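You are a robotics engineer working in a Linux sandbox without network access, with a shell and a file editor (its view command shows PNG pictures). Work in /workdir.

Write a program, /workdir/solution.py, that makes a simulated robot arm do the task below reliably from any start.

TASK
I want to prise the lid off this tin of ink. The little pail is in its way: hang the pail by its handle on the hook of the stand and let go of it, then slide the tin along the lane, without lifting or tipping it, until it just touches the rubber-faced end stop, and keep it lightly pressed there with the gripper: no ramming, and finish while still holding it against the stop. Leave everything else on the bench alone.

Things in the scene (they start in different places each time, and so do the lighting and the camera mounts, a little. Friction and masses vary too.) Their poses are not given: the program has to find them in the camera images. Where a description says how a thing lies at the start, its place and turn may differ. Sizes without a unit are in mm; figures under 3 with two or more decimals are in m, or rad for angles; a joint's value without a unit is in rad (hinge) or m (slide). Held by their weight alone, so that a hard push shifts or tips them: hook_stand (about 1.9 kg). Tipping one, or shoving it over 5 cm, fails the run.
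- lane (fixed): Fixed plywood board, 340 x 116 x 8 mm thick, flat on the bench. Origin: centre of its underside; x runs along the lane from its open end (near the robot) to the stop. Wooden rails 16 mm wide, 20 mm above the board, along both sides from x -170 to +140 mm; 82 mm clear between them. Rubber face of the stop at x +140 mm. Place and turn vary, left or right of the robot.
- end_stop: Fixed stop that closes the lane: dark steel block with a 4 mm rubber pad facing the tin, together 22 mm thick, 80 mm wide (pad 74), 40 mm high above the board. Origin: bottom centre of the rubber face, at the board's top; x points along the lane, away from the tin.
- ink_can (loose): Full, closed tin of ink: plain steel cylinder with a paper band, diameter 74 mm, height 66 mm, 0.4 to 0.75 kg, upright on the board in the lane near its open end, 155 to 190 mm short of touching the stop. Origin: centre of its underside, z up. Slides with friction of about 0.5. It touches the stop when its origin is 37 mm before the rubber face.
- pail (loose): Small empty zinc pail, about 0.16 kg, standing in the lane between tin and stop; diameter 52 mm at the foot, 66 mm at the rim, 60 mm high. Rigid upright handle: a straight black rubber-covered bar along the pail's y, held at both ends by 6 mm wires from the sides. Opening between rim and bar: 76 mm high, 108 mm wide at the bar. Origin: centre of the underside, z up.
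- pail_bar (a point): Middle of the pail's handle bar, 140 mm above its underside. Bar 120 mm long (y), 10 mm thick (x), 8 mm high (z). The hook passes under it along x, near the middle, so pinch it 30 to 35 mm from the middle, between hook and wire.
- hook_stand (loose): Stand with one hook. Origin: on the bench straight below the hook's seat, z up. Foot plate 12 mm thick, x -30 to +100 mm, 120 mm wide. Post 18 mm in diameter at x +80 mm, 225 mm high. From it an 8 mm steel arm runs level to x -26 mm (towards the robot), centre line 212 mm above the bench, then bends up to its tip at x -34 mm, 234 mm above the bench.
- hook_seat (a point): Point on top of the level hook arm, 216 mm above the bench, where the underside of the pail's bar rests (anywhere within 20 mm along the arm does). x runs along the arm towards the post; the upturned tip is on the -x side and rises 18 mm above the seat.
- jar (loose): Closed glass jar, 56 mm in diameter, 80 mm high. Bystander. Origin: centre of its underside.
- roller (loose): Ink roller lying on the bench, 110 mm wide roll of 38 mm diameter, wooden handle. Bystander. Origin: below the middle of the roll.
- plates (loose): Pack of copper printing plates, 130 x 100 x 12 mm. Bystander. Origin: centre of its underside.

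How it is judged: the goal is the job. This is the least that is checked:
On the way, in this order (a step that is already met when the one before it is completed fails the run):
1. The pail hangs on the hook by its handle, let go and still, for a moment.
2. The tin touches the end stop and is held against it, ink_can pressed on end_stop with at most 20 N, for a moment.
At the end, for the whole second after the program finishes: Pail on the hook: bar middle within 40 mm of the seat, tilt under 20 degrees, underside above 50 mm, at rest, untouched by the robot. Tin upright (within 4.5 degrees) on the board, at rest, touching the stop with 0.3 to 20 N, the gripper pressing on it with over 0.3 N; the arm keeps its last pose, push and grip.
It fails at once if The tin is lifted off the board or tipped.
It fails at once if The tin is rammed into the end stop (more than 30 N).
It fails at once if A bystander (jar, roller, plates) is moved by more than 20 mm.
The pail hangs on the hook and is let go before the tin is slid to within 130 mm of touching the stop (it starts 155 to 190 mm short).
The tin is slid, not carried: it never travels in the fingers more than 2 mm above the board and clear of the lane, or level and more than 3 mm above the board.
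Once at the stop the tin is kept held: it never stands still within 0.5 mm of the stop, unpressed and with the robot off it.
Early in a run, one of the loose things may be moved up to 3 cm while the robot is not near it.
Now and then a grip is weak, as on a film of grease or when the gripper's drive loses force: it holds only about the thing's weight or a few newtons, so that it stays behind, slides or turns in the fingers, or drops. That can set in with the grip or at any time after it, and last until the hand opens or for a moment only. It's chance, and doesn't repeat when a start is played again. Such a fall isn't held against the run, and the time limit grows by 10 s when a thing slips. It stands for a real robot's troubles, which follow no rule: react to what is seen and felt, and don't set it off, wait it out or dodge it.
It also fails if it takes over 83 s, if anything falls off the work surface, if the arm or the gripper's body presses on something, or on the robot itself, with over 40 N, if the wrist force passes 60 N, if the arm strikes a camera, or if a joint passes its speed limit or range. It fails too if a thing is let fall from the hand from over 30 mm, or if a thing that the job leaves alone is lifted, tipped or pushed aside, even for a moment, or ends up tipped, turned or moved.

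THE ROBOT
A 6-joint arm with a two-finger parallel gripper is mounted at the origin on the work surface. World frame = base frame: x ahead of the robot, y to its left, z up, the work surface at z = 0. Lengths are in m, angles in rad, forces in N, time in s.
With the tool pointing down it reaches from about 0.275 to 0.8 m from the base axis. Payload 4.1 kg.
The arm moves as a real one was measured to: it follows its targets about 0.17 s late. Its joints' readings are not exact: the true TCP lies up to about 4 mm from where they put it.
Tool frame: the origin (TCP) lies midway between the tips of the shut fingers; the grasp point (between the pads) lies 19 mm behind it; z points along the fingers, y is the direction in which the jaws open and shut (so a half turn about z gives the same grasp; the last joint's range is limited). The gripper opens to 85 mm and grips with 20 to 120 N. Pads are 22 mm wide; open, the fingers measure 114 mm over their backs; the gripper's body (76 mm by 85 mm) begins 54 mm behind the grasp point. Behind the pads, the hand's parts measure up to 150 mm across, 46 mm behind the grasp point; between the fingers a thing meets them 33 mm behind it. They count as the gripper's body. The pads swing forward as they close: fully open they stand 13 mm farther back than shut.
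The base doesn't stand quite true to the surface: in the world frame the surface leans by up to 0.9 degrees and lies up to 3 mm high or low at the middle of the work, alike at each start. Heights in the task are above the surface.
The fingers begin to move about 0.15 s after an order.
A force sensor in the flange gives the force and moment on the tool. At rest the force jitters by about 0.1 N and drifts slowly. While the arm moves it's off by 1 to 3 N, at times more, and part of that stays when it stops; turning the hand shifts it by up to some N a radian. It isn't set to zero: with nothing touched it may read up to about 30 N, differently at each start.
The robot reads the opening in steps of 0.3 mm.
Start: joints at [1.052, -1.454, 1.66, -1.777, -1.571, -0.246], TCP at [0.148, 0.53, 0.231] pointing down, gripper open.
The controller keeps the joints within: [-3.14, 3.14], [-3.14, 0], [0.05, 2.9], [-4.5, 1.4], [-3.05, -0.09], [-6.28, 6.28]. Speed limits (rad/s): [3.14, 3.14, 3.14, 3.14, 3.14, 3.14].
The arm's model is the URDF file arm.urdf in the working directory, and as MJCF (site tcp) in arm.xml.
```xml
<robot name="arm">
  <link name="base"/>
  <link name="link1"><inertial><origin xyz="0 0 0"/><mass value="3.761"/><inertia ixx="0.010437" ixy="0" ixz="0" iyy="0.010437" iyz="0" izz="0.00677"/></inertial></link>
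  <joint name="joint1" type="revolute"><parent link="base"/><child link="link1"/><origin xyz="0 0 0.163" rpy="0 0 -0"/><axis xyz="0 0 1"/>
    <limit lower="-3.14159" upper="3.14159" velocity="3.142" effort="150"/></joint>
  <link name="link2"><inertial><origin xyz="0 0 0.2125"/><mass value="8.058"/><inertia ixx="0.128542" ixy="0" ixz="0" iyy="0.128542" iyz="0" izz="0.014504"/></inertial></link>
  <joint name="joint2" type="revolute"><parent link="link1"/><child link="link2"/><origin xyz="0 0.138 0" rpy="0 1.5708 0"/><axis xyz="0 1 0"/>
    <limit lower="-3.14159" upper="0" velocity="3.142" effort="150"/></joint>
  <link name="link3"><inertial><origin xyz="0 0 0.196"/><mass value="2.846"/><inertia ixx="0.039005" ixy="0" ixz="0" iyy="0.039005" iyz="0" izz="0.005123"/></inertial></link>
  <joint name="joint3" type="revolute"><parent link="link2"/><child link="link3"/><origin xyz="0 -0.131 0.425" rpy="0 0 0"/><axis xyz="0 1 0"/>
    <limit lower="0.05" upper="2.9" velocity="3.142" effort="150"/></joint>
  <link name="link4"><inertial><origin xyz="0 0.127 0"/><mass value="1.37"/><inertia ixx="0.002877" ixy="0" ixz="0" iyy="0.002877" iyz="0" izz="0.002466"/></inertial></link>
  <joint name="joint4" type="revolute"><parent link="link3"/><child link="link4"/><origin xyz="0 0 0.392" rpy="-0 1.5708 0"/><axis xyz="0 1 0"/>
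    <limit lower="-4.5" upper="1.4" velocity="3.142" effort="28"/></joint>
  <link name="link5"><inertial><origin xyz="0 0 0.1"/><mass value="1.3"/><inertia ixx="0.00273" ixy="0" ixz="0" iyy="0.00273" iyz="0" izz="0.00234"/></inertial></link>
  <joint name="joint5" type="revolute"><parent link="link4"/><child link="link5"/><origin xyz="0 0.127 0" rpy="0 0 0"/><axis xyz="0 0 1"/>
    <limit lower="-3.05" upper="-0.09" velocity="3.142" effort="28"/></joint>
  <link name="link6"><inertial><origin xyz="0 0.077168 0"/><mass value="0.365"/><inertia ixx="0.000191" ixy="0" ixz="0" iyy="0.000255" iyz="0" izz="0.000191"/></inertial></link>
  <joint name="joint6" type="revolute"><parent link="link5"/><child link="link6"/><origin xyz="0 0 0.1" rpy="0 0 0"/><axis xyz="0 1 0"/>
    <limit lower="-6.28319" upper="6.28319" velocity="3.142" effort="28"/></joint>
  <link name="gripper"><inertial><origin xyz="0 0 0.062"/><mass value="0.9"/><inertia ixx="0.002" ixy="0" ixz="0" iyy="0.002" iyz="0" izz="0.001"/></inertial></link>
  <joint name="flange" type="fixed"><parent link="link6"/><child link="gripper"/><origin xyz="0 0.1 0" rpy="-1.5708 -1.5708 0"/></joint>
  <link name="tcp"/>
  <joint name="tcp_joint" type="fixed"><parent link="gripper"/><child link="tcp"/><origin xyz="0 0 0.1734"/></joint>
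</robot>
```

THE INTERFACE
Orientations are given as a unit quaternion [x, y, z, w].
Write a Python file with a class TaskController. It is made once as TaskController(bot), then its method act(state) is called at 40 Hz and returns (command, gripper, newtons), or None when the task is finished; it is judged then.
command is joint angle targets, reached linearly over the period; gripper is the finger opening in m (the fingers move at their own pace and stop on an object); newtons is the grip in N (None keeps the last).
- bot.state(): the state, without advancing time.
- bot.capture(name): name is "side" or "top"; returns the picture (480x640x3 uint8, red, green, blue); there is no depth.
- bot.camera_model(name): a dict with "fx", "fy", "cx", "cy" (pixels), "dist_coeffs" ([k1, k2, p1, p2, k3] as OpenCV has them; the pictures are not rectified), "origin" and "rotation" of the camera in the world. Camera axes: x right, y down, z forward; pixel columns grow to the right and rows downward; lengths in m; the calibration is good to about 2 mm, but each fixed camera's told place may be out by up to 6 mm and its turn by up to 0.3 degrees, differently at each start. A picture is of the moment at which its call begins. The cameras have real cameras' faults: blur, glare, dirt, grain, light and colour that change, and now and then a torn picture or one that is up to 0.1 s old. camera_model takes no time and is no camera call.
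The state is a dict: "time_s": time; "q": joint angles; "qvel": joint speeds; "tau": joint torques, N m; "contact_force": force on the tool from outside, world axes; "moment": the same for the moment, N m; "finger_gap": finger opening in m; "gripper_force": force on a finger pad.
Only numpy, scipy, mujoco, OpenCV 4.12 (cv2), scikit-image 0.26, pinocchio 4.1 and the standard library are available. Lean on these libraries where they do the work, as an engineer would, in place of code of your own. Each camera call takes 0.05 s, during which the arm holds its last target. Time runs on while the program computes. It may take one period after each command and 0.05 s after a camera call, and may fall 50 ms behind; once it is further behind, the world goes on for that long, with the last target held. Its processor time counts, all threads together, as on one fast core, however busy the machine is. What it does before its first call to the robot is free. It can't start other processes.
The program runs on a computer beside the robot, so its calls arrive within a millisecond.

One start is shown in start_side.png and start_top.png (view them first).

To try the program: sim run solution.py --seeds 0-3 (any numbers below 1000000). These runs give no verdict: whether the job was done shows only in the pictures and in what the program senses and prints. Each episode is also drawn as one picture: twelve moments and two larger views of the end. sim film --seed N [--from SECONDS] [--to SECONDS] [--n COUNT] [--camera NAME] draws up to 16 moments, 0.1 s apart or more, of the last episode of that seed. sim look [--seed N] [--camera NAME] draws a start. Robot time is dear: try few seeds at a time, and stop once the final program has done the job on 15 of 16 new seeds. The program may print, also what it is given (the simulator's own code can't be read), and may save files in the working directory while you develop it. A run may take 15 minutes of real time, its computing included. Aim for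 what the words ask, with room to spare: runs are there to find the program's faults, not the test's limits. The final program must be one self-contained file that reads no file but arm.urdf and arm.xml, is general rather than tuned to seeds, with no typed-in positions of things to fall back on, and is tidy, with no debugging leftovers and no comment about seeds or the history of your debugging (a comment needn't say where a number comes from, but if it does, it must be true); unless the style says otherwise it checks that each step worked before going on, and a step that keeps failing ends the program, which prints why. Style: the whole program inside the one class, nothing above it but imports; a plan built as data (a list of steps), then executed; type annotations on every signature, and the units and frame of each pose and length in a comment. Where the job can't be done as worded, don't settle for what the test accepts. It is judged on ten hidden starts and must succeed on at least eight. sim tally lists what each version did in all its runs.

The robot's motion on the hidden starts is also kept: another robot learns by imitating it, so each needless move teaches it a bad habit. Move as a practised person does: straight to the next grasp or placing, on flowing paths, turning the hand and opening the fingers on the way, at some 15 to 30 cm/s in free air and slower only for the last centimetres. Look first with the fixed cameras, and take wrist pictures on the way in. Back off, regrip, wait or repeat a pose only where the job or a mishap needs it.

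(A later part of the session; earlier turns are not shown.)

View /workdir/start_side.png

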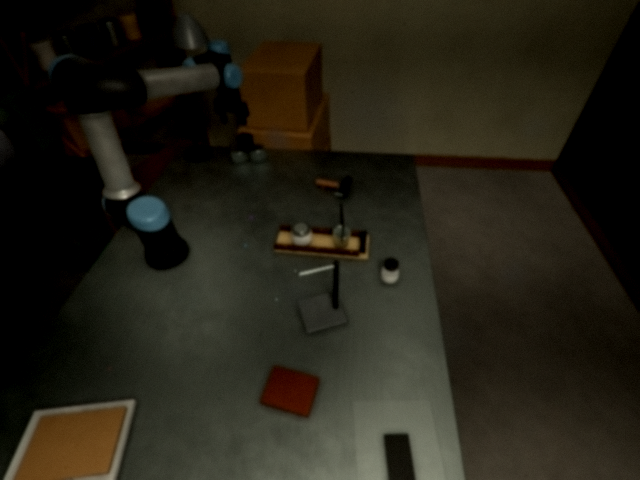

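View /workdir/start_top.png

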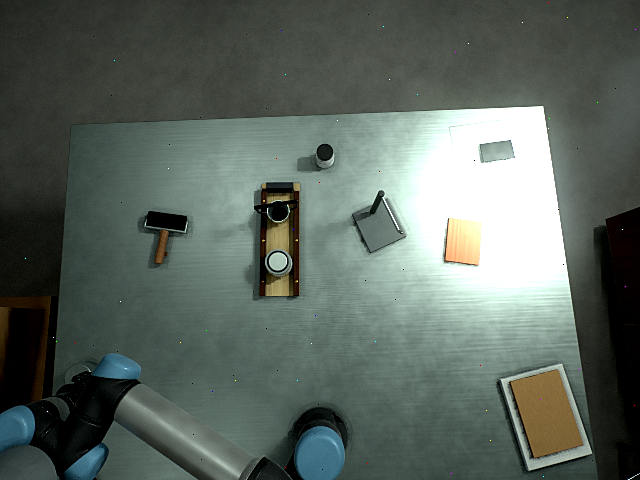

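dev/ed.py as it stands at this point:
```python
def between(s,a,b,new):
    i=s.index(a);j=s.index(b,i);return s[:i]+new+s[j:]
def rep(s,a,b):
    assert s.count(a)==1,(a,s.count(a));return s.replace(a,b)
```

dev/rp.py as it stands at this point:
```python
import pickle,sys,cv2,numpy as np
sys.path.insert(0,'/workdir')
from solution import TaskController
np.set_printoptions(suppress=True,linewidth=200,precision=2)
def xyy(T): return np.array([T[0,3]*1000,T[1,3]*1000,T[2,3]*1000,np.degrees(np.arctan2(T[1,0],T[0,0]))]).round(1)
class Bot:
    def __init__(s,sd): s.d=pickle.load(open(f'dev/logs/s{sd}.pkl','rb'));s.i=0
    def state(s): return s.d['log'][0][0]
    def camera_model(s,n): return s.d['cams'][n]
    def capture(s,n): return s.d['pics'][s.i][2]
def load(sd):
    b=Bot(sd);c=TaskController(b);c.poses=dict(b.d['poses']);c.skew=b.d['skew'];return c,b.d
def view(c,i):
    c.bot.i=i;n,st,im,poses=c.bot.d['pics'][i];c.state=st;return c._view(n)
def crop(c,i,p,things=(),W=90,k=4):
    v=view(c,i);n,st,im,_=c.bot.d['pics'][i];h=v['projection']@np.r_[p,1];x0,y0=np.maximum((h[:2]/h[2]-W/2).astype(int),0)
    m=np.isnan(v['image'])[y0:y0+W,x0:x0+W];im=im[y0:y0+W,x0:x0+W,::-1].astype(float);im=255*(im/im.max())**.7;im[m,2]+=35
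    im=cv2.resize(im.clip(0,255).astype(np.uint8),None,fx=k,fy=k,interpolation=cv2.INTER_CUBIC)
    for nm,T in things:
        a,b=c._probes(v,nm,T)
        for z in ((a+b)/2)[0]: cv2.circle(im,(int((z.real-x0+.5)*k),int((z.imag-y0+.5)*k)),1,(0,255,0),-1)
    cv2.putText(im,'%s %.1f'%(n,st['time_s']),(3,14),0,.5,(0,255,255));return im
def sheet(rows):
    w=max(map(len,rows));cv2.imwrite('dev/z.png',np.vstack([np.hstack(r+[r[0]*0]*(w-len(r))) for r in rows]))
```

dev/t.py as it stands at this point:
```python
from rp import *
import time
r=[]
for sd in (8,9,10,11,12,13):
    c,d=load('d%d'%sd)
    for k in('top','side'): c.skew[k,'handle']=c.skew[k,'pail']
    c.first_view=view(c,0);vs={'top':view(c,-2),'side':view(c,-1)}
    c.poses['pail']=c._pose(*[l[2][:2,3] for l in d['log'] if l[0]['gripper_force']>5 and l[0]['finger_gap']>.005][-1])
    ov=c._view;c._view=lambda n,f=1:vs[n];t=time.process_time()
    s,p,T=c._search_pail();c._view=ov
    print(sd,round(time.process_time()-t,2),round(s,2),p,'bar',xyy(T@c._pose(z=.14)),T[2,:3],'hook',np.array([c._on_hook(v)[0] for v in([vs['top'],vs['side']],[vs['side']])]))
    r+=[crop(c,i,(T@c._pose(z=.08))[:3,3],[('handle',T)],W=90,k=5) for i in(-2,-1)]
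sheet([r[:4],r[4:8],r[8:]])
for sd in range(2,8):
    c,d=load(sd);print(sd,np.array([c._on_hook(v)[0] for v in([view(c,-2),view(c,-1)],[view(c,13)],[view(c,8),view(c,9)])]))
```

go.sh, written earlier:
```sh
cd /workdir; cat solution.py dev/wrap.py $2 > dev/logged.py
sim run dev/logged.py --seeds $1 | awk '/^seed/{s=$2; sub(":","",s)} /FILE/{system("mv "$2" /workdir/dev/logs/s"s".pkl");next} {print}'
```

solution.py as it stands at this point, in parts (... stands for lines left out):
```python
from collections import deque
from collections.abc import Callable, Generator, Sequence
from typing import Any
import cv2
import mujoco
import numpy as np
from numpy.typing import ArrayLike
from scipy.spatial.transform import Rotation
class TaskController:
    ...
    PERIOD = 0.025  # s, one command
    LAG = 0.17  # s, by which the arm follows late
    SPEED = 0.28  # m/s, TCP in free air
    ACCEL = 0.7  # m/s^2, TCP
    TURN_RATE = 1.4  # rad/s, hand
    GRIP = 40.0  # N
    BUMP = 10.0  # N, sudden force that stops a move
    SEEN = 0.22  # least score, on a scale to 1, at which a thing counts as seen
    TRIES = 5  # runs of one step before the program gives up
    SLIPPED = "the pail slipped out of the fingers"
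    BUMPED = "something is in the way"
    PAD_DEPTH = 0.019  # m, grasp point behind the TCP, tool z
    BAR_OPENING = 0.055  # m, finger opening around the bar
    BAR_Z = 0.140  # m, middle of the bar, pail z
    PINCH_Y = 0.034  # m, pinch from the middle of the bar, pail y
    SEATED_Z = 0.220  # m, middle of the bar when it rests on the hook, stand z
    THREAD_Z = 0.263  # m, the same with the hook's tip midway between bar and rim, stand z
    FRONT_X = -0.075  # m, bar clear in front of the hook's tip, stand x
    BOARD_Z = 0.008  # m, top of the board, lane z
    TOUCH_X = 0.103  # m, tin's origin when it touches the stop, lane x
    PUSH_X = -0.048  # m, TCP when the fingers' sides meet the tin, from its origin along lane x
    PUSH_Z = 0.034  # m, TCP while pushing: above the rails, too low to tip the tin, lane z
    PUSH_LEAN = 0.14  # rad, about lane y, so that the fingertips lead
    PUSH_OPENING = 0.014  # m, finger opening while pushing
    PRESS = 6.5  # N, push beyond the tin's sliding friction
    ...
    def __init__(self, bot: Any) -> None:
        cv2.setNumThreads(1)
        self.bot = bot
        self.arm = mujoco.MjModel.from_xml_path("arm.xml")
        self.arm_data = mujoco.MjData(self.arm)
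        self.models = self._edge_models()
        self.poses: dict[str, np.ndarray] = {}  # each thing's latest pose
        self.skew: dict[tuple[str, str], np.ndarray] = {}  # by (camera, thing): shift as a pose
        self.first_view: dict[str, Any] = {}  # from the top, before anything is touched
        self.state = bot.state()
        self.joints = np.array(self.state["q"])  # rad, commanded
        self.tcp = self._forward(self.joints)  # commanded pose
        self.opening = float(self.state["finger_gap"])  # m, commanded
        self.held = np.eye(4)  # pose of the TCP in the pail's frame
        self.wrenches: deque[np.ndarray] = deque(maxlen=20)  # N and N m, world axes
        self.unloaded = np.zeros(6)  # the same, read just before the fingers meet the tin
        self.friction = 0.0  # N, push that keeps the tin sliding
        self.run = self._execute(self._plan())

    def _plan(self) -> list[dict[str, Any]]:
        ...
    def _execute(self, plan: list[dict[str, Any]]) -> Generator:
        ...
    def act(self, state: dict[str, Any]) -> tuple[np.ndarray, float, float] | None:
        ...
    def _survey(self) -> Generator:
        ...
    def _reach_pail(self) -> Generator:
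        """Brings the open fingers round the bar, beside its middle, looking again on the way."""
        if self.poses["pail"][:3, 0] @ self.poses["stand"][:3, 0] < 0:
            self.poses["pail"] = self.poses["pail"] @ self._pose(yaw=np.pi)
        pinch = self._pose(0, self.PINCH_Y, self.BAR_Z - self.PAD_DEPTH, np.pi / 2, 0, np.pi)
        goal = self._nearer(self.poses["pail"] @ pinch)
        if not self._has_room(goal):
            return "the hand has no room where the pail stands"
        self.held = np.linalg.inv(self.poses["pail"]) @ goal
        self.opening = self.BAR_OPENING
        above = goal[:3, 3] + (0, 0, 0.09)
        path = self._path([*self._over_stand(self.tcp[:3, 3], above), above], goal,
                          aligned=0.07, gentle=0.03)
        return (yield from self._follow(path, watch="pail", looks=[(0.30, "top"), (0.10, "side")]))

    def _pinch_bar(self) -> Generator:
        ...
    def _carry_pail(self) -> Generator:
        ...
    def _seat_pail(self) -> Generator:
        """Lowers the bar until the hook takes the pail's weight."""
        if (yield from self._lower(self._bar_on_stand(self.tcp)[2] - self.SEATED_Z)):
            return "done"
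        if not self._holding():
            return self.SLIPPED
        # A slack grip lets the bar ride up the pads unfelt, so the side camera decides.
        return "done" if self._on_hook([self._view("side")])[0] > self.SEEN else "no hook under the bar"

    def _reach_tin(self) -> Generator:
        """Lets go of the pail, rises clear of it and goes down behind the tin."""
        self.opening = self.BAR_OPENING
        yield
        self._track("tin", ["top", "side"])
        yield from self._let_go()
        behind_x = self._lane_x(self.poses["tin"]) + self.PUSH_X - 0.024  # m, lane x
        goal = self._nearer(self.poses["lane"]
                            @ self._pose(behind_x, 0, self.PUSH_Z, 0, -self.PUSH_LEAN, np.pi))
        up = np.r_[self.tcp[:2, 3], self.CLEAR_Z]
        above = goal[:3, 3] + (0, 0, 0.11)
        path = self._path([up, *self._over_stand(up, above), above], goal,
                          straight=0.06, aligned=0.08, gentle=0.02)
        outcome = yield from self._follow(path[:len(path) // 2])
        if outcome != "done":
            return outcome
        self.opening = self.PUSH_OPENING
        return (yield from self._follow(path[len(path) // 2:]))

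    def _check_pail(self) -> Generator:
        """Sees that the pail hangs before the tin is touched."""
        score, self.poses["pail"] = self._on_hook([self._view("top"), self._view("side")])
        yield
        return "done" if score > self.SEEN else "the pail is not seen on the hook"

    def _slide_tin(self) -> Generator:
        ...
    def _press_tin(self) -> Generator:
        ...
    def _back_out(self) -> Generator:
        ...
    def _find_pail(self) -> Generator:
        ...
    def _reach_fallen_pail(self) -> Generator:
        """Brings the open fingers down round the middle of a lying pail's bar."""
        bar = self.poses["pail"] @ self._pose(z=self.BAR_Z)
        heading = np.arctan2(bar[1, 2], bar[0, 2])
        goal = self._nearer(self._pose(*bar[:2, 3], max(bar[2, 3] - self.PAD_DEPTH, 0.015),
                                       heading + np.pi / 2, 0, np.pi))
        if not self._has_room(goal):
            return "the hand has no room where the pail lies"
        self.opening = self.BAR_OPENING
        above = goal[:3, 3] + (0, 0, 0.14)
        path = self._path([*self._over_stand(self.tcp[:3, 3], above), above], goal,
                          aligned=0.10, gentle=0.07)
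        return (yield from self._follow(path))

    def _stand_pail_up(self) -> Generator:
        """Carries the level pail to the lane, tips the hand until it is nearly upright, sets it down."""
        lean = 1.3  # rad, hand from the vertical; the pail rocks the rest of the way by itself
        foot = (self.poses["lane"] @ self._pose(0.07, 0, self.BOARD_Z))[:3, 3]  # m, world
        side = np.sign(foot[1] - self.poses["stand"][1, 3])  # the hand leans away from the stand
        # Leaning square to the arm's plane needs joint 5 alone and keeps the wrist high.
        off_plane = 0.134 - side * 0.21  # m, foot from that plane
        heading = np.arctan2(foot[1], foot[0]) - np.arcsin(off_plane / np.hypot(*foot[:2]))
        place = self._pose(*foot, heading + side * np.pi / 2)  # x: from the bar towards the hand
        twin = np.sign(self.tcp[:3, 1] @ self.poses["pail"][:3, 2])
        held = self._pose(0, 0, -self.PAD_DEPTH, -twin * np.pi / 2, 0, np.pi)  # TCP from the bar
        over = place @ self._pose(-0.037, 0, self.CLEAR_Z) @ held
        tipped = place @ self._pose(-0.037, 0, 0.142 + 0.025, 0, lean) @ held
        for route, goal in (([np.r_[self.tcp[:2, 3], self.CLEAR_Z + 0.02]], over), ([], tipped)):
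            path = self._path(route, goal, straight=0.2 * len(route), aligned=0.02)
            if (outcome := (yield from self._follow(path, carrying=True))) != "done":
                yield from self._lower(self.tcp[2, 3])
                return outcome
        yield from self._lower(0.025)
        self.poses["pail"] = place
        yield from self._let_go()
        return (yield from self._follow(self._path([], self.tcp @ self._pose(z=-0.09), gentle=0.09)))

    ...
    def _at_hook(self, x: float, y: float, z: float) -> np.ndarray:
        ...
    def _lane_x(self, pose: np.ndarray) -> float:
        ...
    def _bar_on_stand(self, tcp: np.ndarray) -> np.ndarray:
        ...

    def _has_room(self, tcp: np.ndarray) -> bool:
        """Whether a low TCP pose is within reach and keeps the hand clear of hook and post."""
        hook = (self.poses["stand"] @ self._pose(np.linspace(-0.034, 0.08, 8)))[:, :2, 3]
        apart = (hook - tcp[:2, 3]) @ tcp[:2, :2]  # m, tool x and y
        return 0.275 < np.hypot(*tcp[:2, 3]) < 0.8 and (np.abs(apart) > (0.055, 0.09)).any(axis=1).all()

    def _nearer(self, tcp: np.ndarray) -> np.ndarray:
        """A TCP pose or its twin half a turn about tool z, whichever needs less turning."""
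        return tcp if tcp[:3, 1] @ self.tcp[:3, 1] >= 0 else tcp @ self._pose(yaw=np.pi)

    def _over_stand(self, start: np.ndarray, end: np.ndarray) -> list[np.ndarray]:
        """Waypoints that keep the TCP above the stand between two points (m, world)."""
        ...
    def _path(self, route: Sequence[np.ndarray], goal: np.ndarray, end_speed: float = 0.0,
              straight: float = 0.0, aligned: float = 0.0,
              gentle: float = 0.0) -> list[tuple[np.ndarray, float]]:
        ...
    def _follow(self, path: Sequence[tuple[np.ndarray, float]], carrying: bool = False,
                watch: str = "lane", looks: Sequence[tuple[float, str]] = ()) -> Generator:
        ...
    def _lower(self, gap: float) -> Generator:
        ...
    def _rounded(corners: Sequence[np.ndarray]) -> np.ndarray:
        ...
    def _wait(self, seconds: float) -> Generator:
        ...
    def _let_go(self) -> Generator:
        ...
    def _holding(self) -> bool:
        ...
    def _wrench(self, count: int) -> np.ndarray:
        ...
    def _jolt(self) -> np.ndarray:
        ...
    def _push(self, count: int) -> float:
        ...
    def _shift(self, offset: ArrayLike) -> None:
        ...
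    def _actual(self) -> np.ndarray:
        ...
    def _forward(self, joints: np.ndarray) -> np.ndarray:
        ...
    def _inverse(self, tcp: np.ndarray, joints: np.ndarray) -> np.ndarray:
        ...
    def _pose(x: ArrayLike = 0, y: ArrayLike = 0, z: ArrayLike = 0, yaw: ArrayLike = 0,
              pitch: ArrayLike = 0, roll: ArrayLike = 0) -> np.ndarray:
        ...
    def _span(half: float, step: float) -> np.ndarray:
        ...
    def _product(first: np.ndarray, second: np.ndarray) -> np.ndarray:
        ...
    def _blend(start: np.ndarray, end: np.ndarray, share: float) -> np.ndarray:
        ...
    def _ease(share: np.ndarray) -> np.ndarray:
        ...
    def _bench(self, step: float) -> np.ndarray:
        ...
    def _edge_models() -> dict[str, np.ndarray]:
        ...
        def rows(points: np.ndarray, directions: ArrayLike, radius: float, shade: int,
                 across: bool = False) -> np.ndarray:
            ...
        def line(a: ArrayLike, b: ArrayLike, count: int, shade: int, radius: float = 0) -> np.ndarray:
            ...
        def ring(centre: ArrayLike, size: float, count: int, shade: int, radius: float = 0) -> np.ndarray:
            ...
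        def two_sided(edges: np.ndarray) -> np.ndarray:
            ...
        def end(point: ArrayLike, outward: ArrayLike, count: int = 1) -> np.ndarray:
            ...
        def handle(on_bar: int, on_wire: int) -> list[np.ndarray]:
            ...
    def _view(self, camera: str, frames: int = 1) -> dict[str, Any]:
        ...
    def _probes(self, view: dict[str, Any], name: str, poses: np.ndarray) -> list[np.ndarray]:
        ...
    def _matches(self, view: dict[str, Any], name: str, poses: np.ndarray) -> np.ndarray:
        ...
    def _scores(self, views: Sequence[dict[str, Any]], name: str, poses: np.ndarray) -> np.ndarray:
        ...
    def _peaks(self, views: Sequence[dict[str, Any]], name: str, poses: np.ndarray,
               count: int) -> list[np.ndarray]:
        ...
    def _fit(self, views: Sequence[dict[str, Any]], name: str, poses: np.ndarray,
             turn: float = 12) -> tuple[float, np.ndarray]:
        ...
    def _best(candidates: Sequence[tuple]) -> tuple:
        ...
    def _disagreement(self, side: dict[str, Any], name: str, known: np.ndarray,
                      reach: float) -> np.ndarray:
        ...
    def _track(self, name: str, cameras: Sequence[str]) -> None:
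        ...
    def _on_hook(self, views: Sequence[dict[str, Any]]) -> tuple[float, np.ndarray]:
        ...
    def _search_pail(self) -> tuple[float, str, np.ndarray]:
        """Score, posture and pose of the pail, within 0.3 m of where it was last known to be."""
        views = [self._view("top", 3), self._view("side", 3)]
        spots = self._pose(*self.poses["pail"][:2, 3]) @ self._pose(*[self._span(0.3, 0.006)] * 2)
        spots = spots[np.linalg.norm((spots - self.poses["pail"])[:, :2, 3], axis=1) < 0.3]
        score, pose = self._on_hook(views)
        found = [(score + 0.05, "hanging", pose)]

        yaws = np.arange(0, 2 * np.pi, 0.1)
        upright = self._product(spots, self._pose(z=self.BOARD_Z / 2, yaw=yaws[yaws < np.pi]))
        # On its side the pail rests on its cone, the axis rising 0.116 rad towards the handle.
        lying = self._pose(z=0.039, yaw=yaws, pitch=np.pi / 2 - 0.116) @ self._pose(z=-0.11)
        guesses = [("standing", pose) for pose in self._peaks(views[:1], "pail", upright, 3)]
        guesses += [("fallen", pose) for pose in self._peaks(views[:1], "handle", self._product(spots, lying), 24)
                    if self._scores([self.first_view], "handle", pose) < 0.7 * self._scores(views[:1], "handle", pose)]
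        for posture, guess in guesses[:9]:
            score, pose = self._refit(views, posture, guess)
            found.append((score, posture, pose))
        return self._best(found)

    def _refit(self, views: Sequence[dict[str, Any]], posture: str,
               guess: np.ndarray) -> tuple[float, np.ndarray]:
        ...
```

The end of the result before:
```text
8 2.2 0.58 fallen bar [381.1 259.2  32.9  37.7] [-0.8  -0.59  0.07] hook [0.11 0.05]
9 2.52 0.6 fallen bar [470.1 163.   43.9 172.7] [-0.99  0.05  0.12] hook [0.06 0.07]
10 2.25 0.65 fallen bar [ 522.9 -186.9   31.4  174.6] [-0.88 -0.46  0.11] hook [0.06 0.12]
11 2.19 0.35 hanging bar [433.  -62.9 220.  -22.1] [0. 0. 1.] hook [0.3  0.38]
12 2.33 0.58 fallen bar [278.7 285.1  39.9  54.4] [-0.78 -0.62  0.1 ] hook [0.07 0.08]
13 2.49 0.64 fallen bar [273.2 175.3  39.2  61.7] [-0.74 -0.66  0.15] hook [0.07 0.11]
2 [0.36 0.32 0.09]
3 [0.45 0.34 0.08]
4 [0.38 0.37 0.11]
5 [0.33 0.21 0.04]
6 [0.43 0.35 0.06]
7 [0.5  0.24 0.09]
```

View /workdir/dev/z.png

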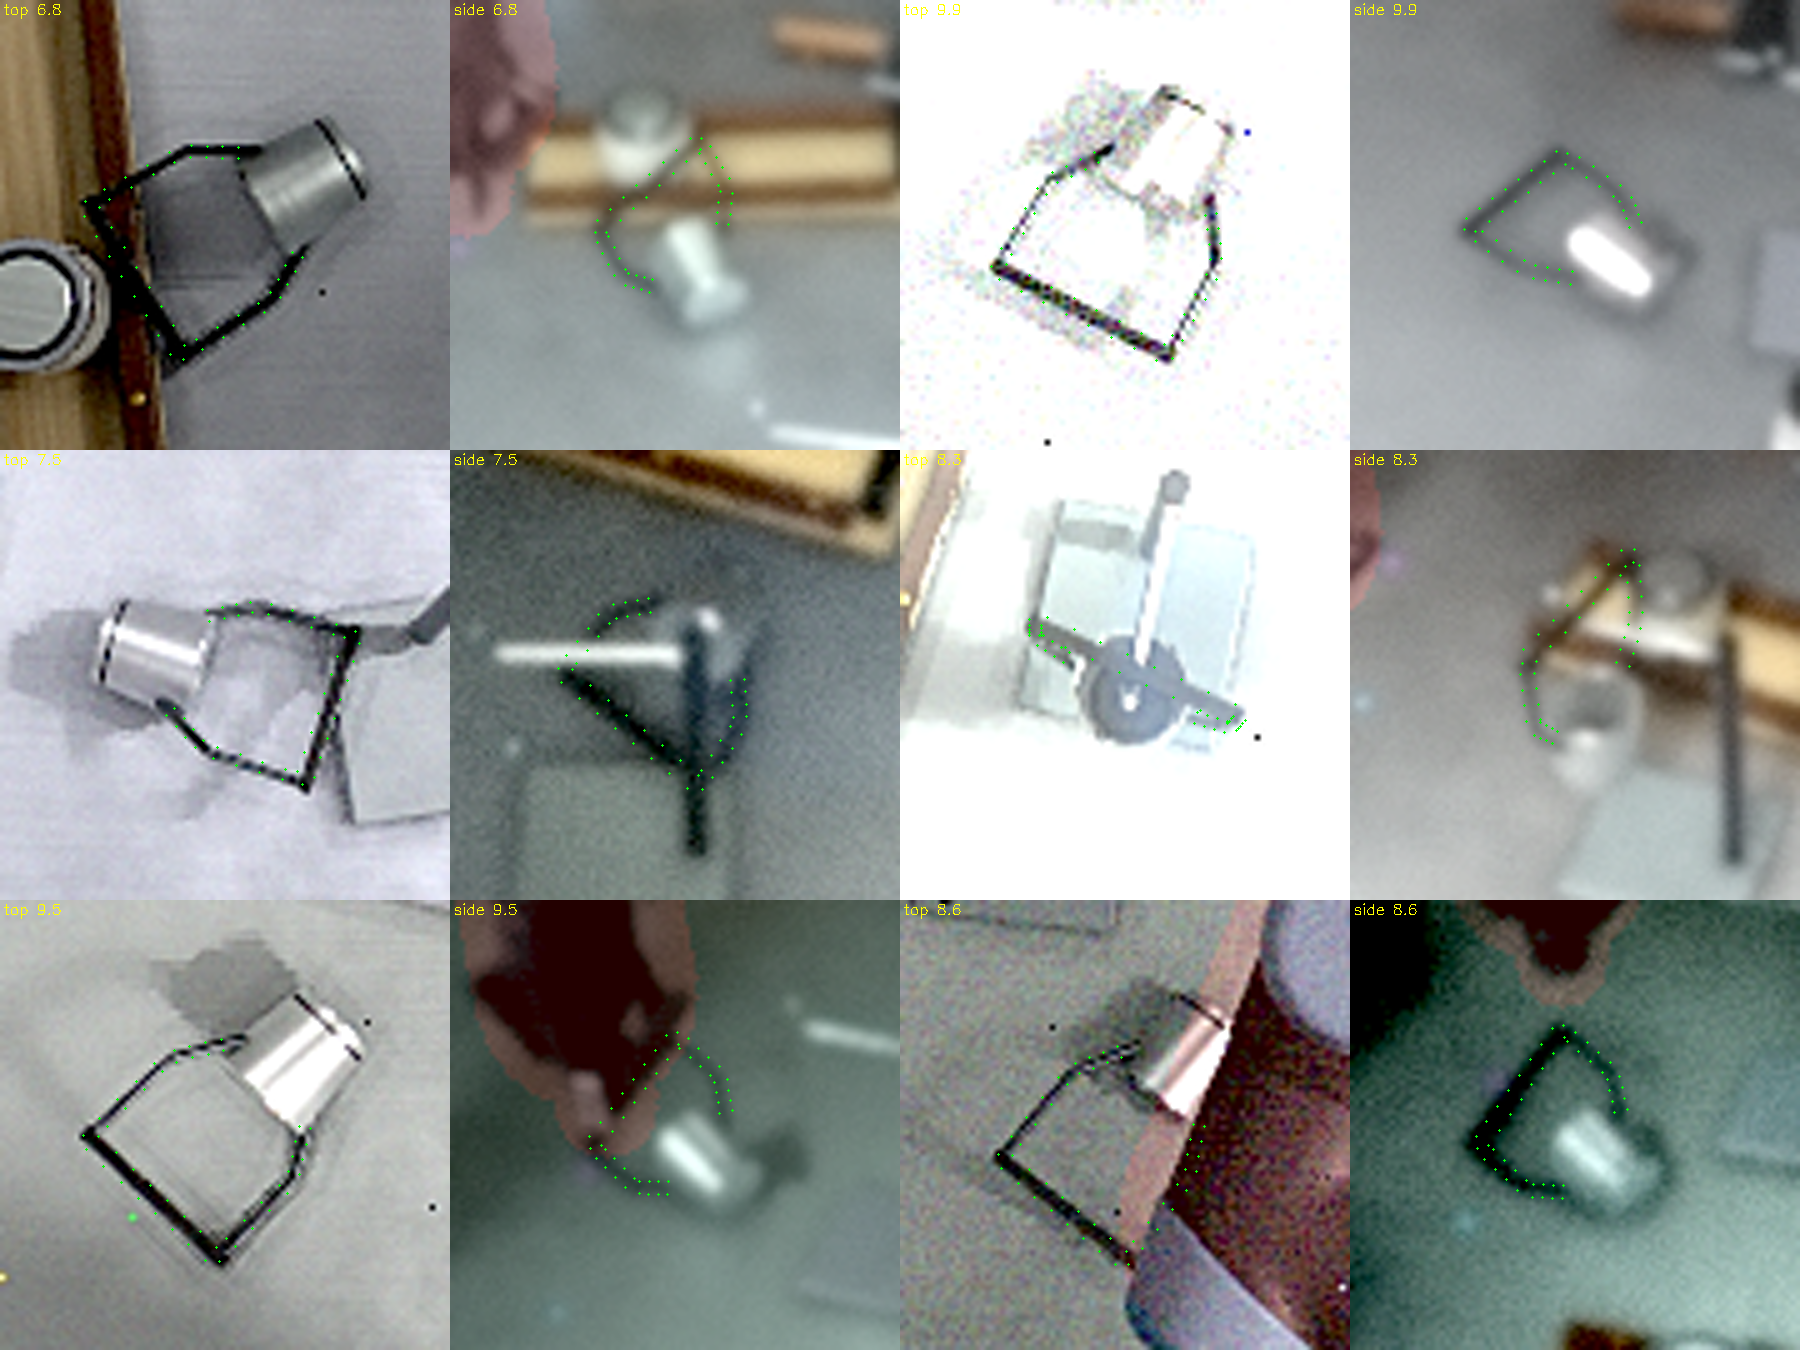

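```bash
cd /workdir; cat > dev/e3.py <<'E'
from ed import *
s=open('solution.py').read()
s=between(s,'        """Brings the open fingers down round','        self.opening = self.BAR_OPENING\n        above = goal[:3, 3] + (0, 0, 0.14)','''        """Brings the open fingers down round a lying pail's bar, as near its middle as there is room."""
        bar = self.poses["pail"] @ self._pose(z=self.BAR_Z)
        heading = np.arctan2(-bar[1, 2], -bar[0, 2])  # from the bar towards the pail's foot
        for offset in (0, 0.02, -0.02, 0.036, -0.036):  # m, pail y
            x, y, z = bar[:3] @ (0, offset, 0, 1)
            goal = self._nearer(self._pose(x, y, max(z - self.PAD_DEPTH, 0.015), heading + np.pi / 2, 0, np.pi))
            if (np.abs(np.linalg.inv(self.poses["lane"]) @ goal)[:2, 3] < (0.21, 0.10)).all():
                goal[2, 3] = max(goal[2, 3], self.PUSH_Z - 0.004)  # fingertips over the rails
            if self._has_room(goal):
                break
        else:
            return "the hand has no room where the pail lies"
        self.held = np.linalg.inv(self._pose(*bar[:3, 3], heading)) @ goal
''')
s=between(s,'        twin = ','        over = ','')
s=rep(s,'self.CLEAR_Z) @ held','self.CLEAR_Z + self.PAD_DEPTH) @ self.held')
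s=rep(s,'lean) @ held','lean) @ self.held')
s=between(s,'        """Whether a low TCP','    def _nearer','''        """Whether a TCP pose is within reach and keeps the open hand clear of stand and tin."""
        hook = (self.poses["stand"] @ self._pose(np.linspace(-0.034, 0.08, 8)))[:, :2, 3]
        from_hook = np.abs((hook - tcp[:2, 3]) @ tcp[:2, :2])  # m, tool x and y
        from_tin = np.abs((self.poses["tin"] - tcp)[:2, 3] @ tcp[:2, :2])  # m, tool x and y
        return (0.275 < np.hypot(*tcp[:2, 3]) < 0.8 and (from_hook > (0.055, 0.08)).any(axis=1).all()
                and (tcp[2, 3] > 0.09 or np.linalg.norm(np.maximum(from_tin - (0.013, 0.043), 0)) > 0.037))

''')
s=rep(s,'''    BOARD_Z =''','''    CLEAR_Z = 0.28  # m, TCP clear above the stand and the hung pail, world z
    BOARD_Z =''')
s=rep(s,"    TRIES =","    HUNG = 0.18  # the same for the pail on the hook, where it is looked for in one place only\n    TRIES =")
s=rep(s,'[0] > self.SEEN else "no hook','[0] > self.HUNG else "no hook')
s=rep(s,'score > self.SEEN else "the pail is not','score > self.HUNG else "the pail is not')
s=rep(s,'found.append((score, posture, pose))','''# The handle alone matches by chance more easily than the whole pail.
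            found.append((score - 0.12 * (posture == "fallen"), posture, pose))''')
s=rep(s,"# pose of the TCP in the pail's frame","# TCP pose in the pail's frame (if fallen: level, at the bar's middle)")
open('solution.py','w').write(s)
E
python dev/e3.py; cat > dev/drop.py <<'E'

_W=TaskController
class TaskController(_W):
    t0=None
    def hook(s,r):
        if s.t0 is None and s.state['gripper_force']>20: s.t0=s.state['time_s']+0.5+(abs(s.poses['lane'][0,3])*1e5%1)*1.6; print('drop at',s.t0)
        if s.t0 and 0<s.state['time_s']-s.t0<.3: return r[0],0.0108,r[2]
        return r
E
bash dev/go.sh 8-9 dev/drop.py;  bash dev/go.sh 12 dev/drop.py
```

```text
seed 8: ran (10.88 s, 2.56 s of it while the program computed)
  peaks (forces smoothed over 0.04 s; joint_speed as a share of its limit): {'wrist_N': 2.71, 'joint_speed': 0.23}
  printed:
    {'tin': [365.4, 311.3, 8.0, 0.0], 'lane': [436.4, 323.8, 0.0, 9.8], 'pail': [477.6, 333.7, 8.0, -3.6], 'stand': [565.5, -154.2, 0.0, -1.8]}
      0.5 s  survey: done
      2.8 s  reach pail: done
           track 2.8 stand ['top', 'side'] [15.1, 2.5, 0.0, 0.3]
    drop at 4.22335297034746
      3.4 s  pinch bar: done
      4.8 s  carry pail: the pail slipped out of the fingers
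           hook 0.11 [25.8, 16.1, 220.0, 7.8] roll 4
           search 0.36 fallen [378.1, 259.2, 34.8, 39.5] [-0.77 -0.63  0.06]
      9.4 s  find pail: fallen
      9.4 s  reach fallen pail: the hand has no room where the pail lies
    Giving up at 'reach fallen pail', try 1: the hand has no room where the pail lies.
seed 9: ran (49.08 s, 6.77 s of it while the program computed)
  peaks (forces smoothed over 0.04 s; joint_speed as a share of its limit): {'wrist_N': 9.93, 'joint_speed': 0.48}
  printed:
    {'tin': [415.1, -297.7, 8.0, 0.0], 'lane': [485.0, -285.8, 0.0, 9.2], 'pail': [550.1, -273.1, 8.0, -0.3], 'stand': [673.6, 109.3, 0.0, 1.0]}
      0.5 s  survey: done
      4.6 s  reach pail: done
           track 4.6 stand ['top', 'side'] [17.4, 8.4, 0.0, -1.3]
    drop at 6.8197874492865065
      5.2 s  pinch bar: done
      7.4 s  carry pail: the pail slipped out of the fingers
           hook 0.08 [31.0, -13.0, 220.0, 0.8] roll 0
           search 0.46 fallen [462.9, 158.8, 42.1, 160.9] [-0.99  0.04  0.15]
     12.5 s  find pail: fallen
     14.7 s  reach fallen pail: done
     15.2 s  pinch fallen bar: done
     22.6 s  stand pail up: done
           hook 0.06 [15.7, -19.0, 220.0, 4.7] roll 8
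           search 0.31 standing [564.6, -264.5, 144.0, 32.3] [0. 0. 1.]
           hook 0.07 [32.6, -16.5, 220.0, 1.7] roll 8
           search 0.24 standing [565.6, -266.0, 144.0, 57.3] [0. 0. 1.]
     32.0 s  find pail: standing
     35.0 s  reach pail: done
     35.6 s  pinch bar: done
     38.3 s  carry pail: done
     39.4 s  seat pail: done
     42.9 s  reach tin: done
           hook 0.41 [3.6, 8.5, 220.0, -0.3] roll -4
     43.0 s  check pail: done
     46.8 s  slide tin: done
     47.8 s  press tin: done
    Finished, pressing the tin on the stop with 6.1 N.
seed 8 drawn, picture: /workdir/pics/film_40_8.png
seed 9 drawn, picture: /workdir/pics/film_40_9.png
2 run
seed 12: ran (42.17 s, 4.52 s of it while the program computed)
  peaks (forces smoothed over 0.04 s; joint_speed as a share of its limit): {'wrist_N': 10.59, 'joint_speed': 0.45}
  printed:
    {'tin': [393.1, -174.1, 8.0, 0.0], 'lane': [451.2, -182.1, 0.0, -11.3], 'pail': [495.3, -191.8, 8.0, -12.7], 'stand': [493.6, 138.7, 0.0, -14.3]}
      0.5 s  survey: done
      4.2 s  reach pail: done
           track 4.2 stand ['top', 'side'] [-10.5, 19.5, 0.0, -6.8]
    drop at 6.769827478844673
      4.8 s  pinch bar: done
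      7.3 s  carry pail: the pail slipped out of the fingers
           hook 0.06 [-24.5, 8.8, 220.0, -11.6] roll -12
           search 0.40 fallen [305.7, 270.1, 41.4, 161.9] [-0.99  0.03  0.13]
     11.7 s  find pail: fallen
     13.9 s  reach fallen pail: done
           track 13.9 stand ['top', 'side'] [-1.3, -12.2, 0.0, 8.2]
     14.5 s  pinch fallen bar: done
     22.0 s  stand pail up: done
           hook 0.04 [-29.2, 0.6, 220.0, -1.0] roll -12
           search 0.48 standing [526.3, -188.9, 144.0, 31.4] [0. 0. 1.]
     26.8 s  find pail: standing
     28.7 s  reach pail: done
     29.2 s  pinch bar: done
     31.9 s  carry pail: done
     33.0 s  seat pail: done
     35.9 s  reach tin: done
           hook 0.44 [-0.3, -2.5, 220.0, 0.3] roll 4
     36.0 s  check pail: done
     39.9 s  slide tin: done
     40.8 s  press tin: done
    Finished, pressing the tin on the stop with 6.3 N.
seed 12 drawn, picture: /workdir/pics/film_41_12.png
1 run
```

```bash
cd /workdir; cat > dev/t.py <<'E'
from rp import *
c,d=load(9);r=[crop(c,i,(.56,-.26,.08),[('pail',p[3]['pail'])] if p[1]['time_s']>31 else [],W=75) for i,p in enumerate(d['pics']) if 22<p[1]['time_s']<36]
r=r[2:4]+r[8:];rows=[r[:6],r[6:12]]
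c,d=load(12);r=[crop(c,i,c.poses['stand'][:3,3]+(.03,0,.1),[('stand',d['pics'][min(i+4,len(d['pics'])-1)][3]['stand'])],W=100,k=3) for i,p in enumerate(d['pics']) if i in(2,3) or 4<p[1]['time_s']<5 or 13<p[1]['time_s']<15 or p[1]['time_s']>35]
sheet(rows+[r[:6],r[6:12]])
E
python dev/t.py; sim film --seed 9 --from 14 --to 25 --n 16
```

View /workdir/dev/z.png

```text
picture: /workdir/pics/part_0_9.png
```

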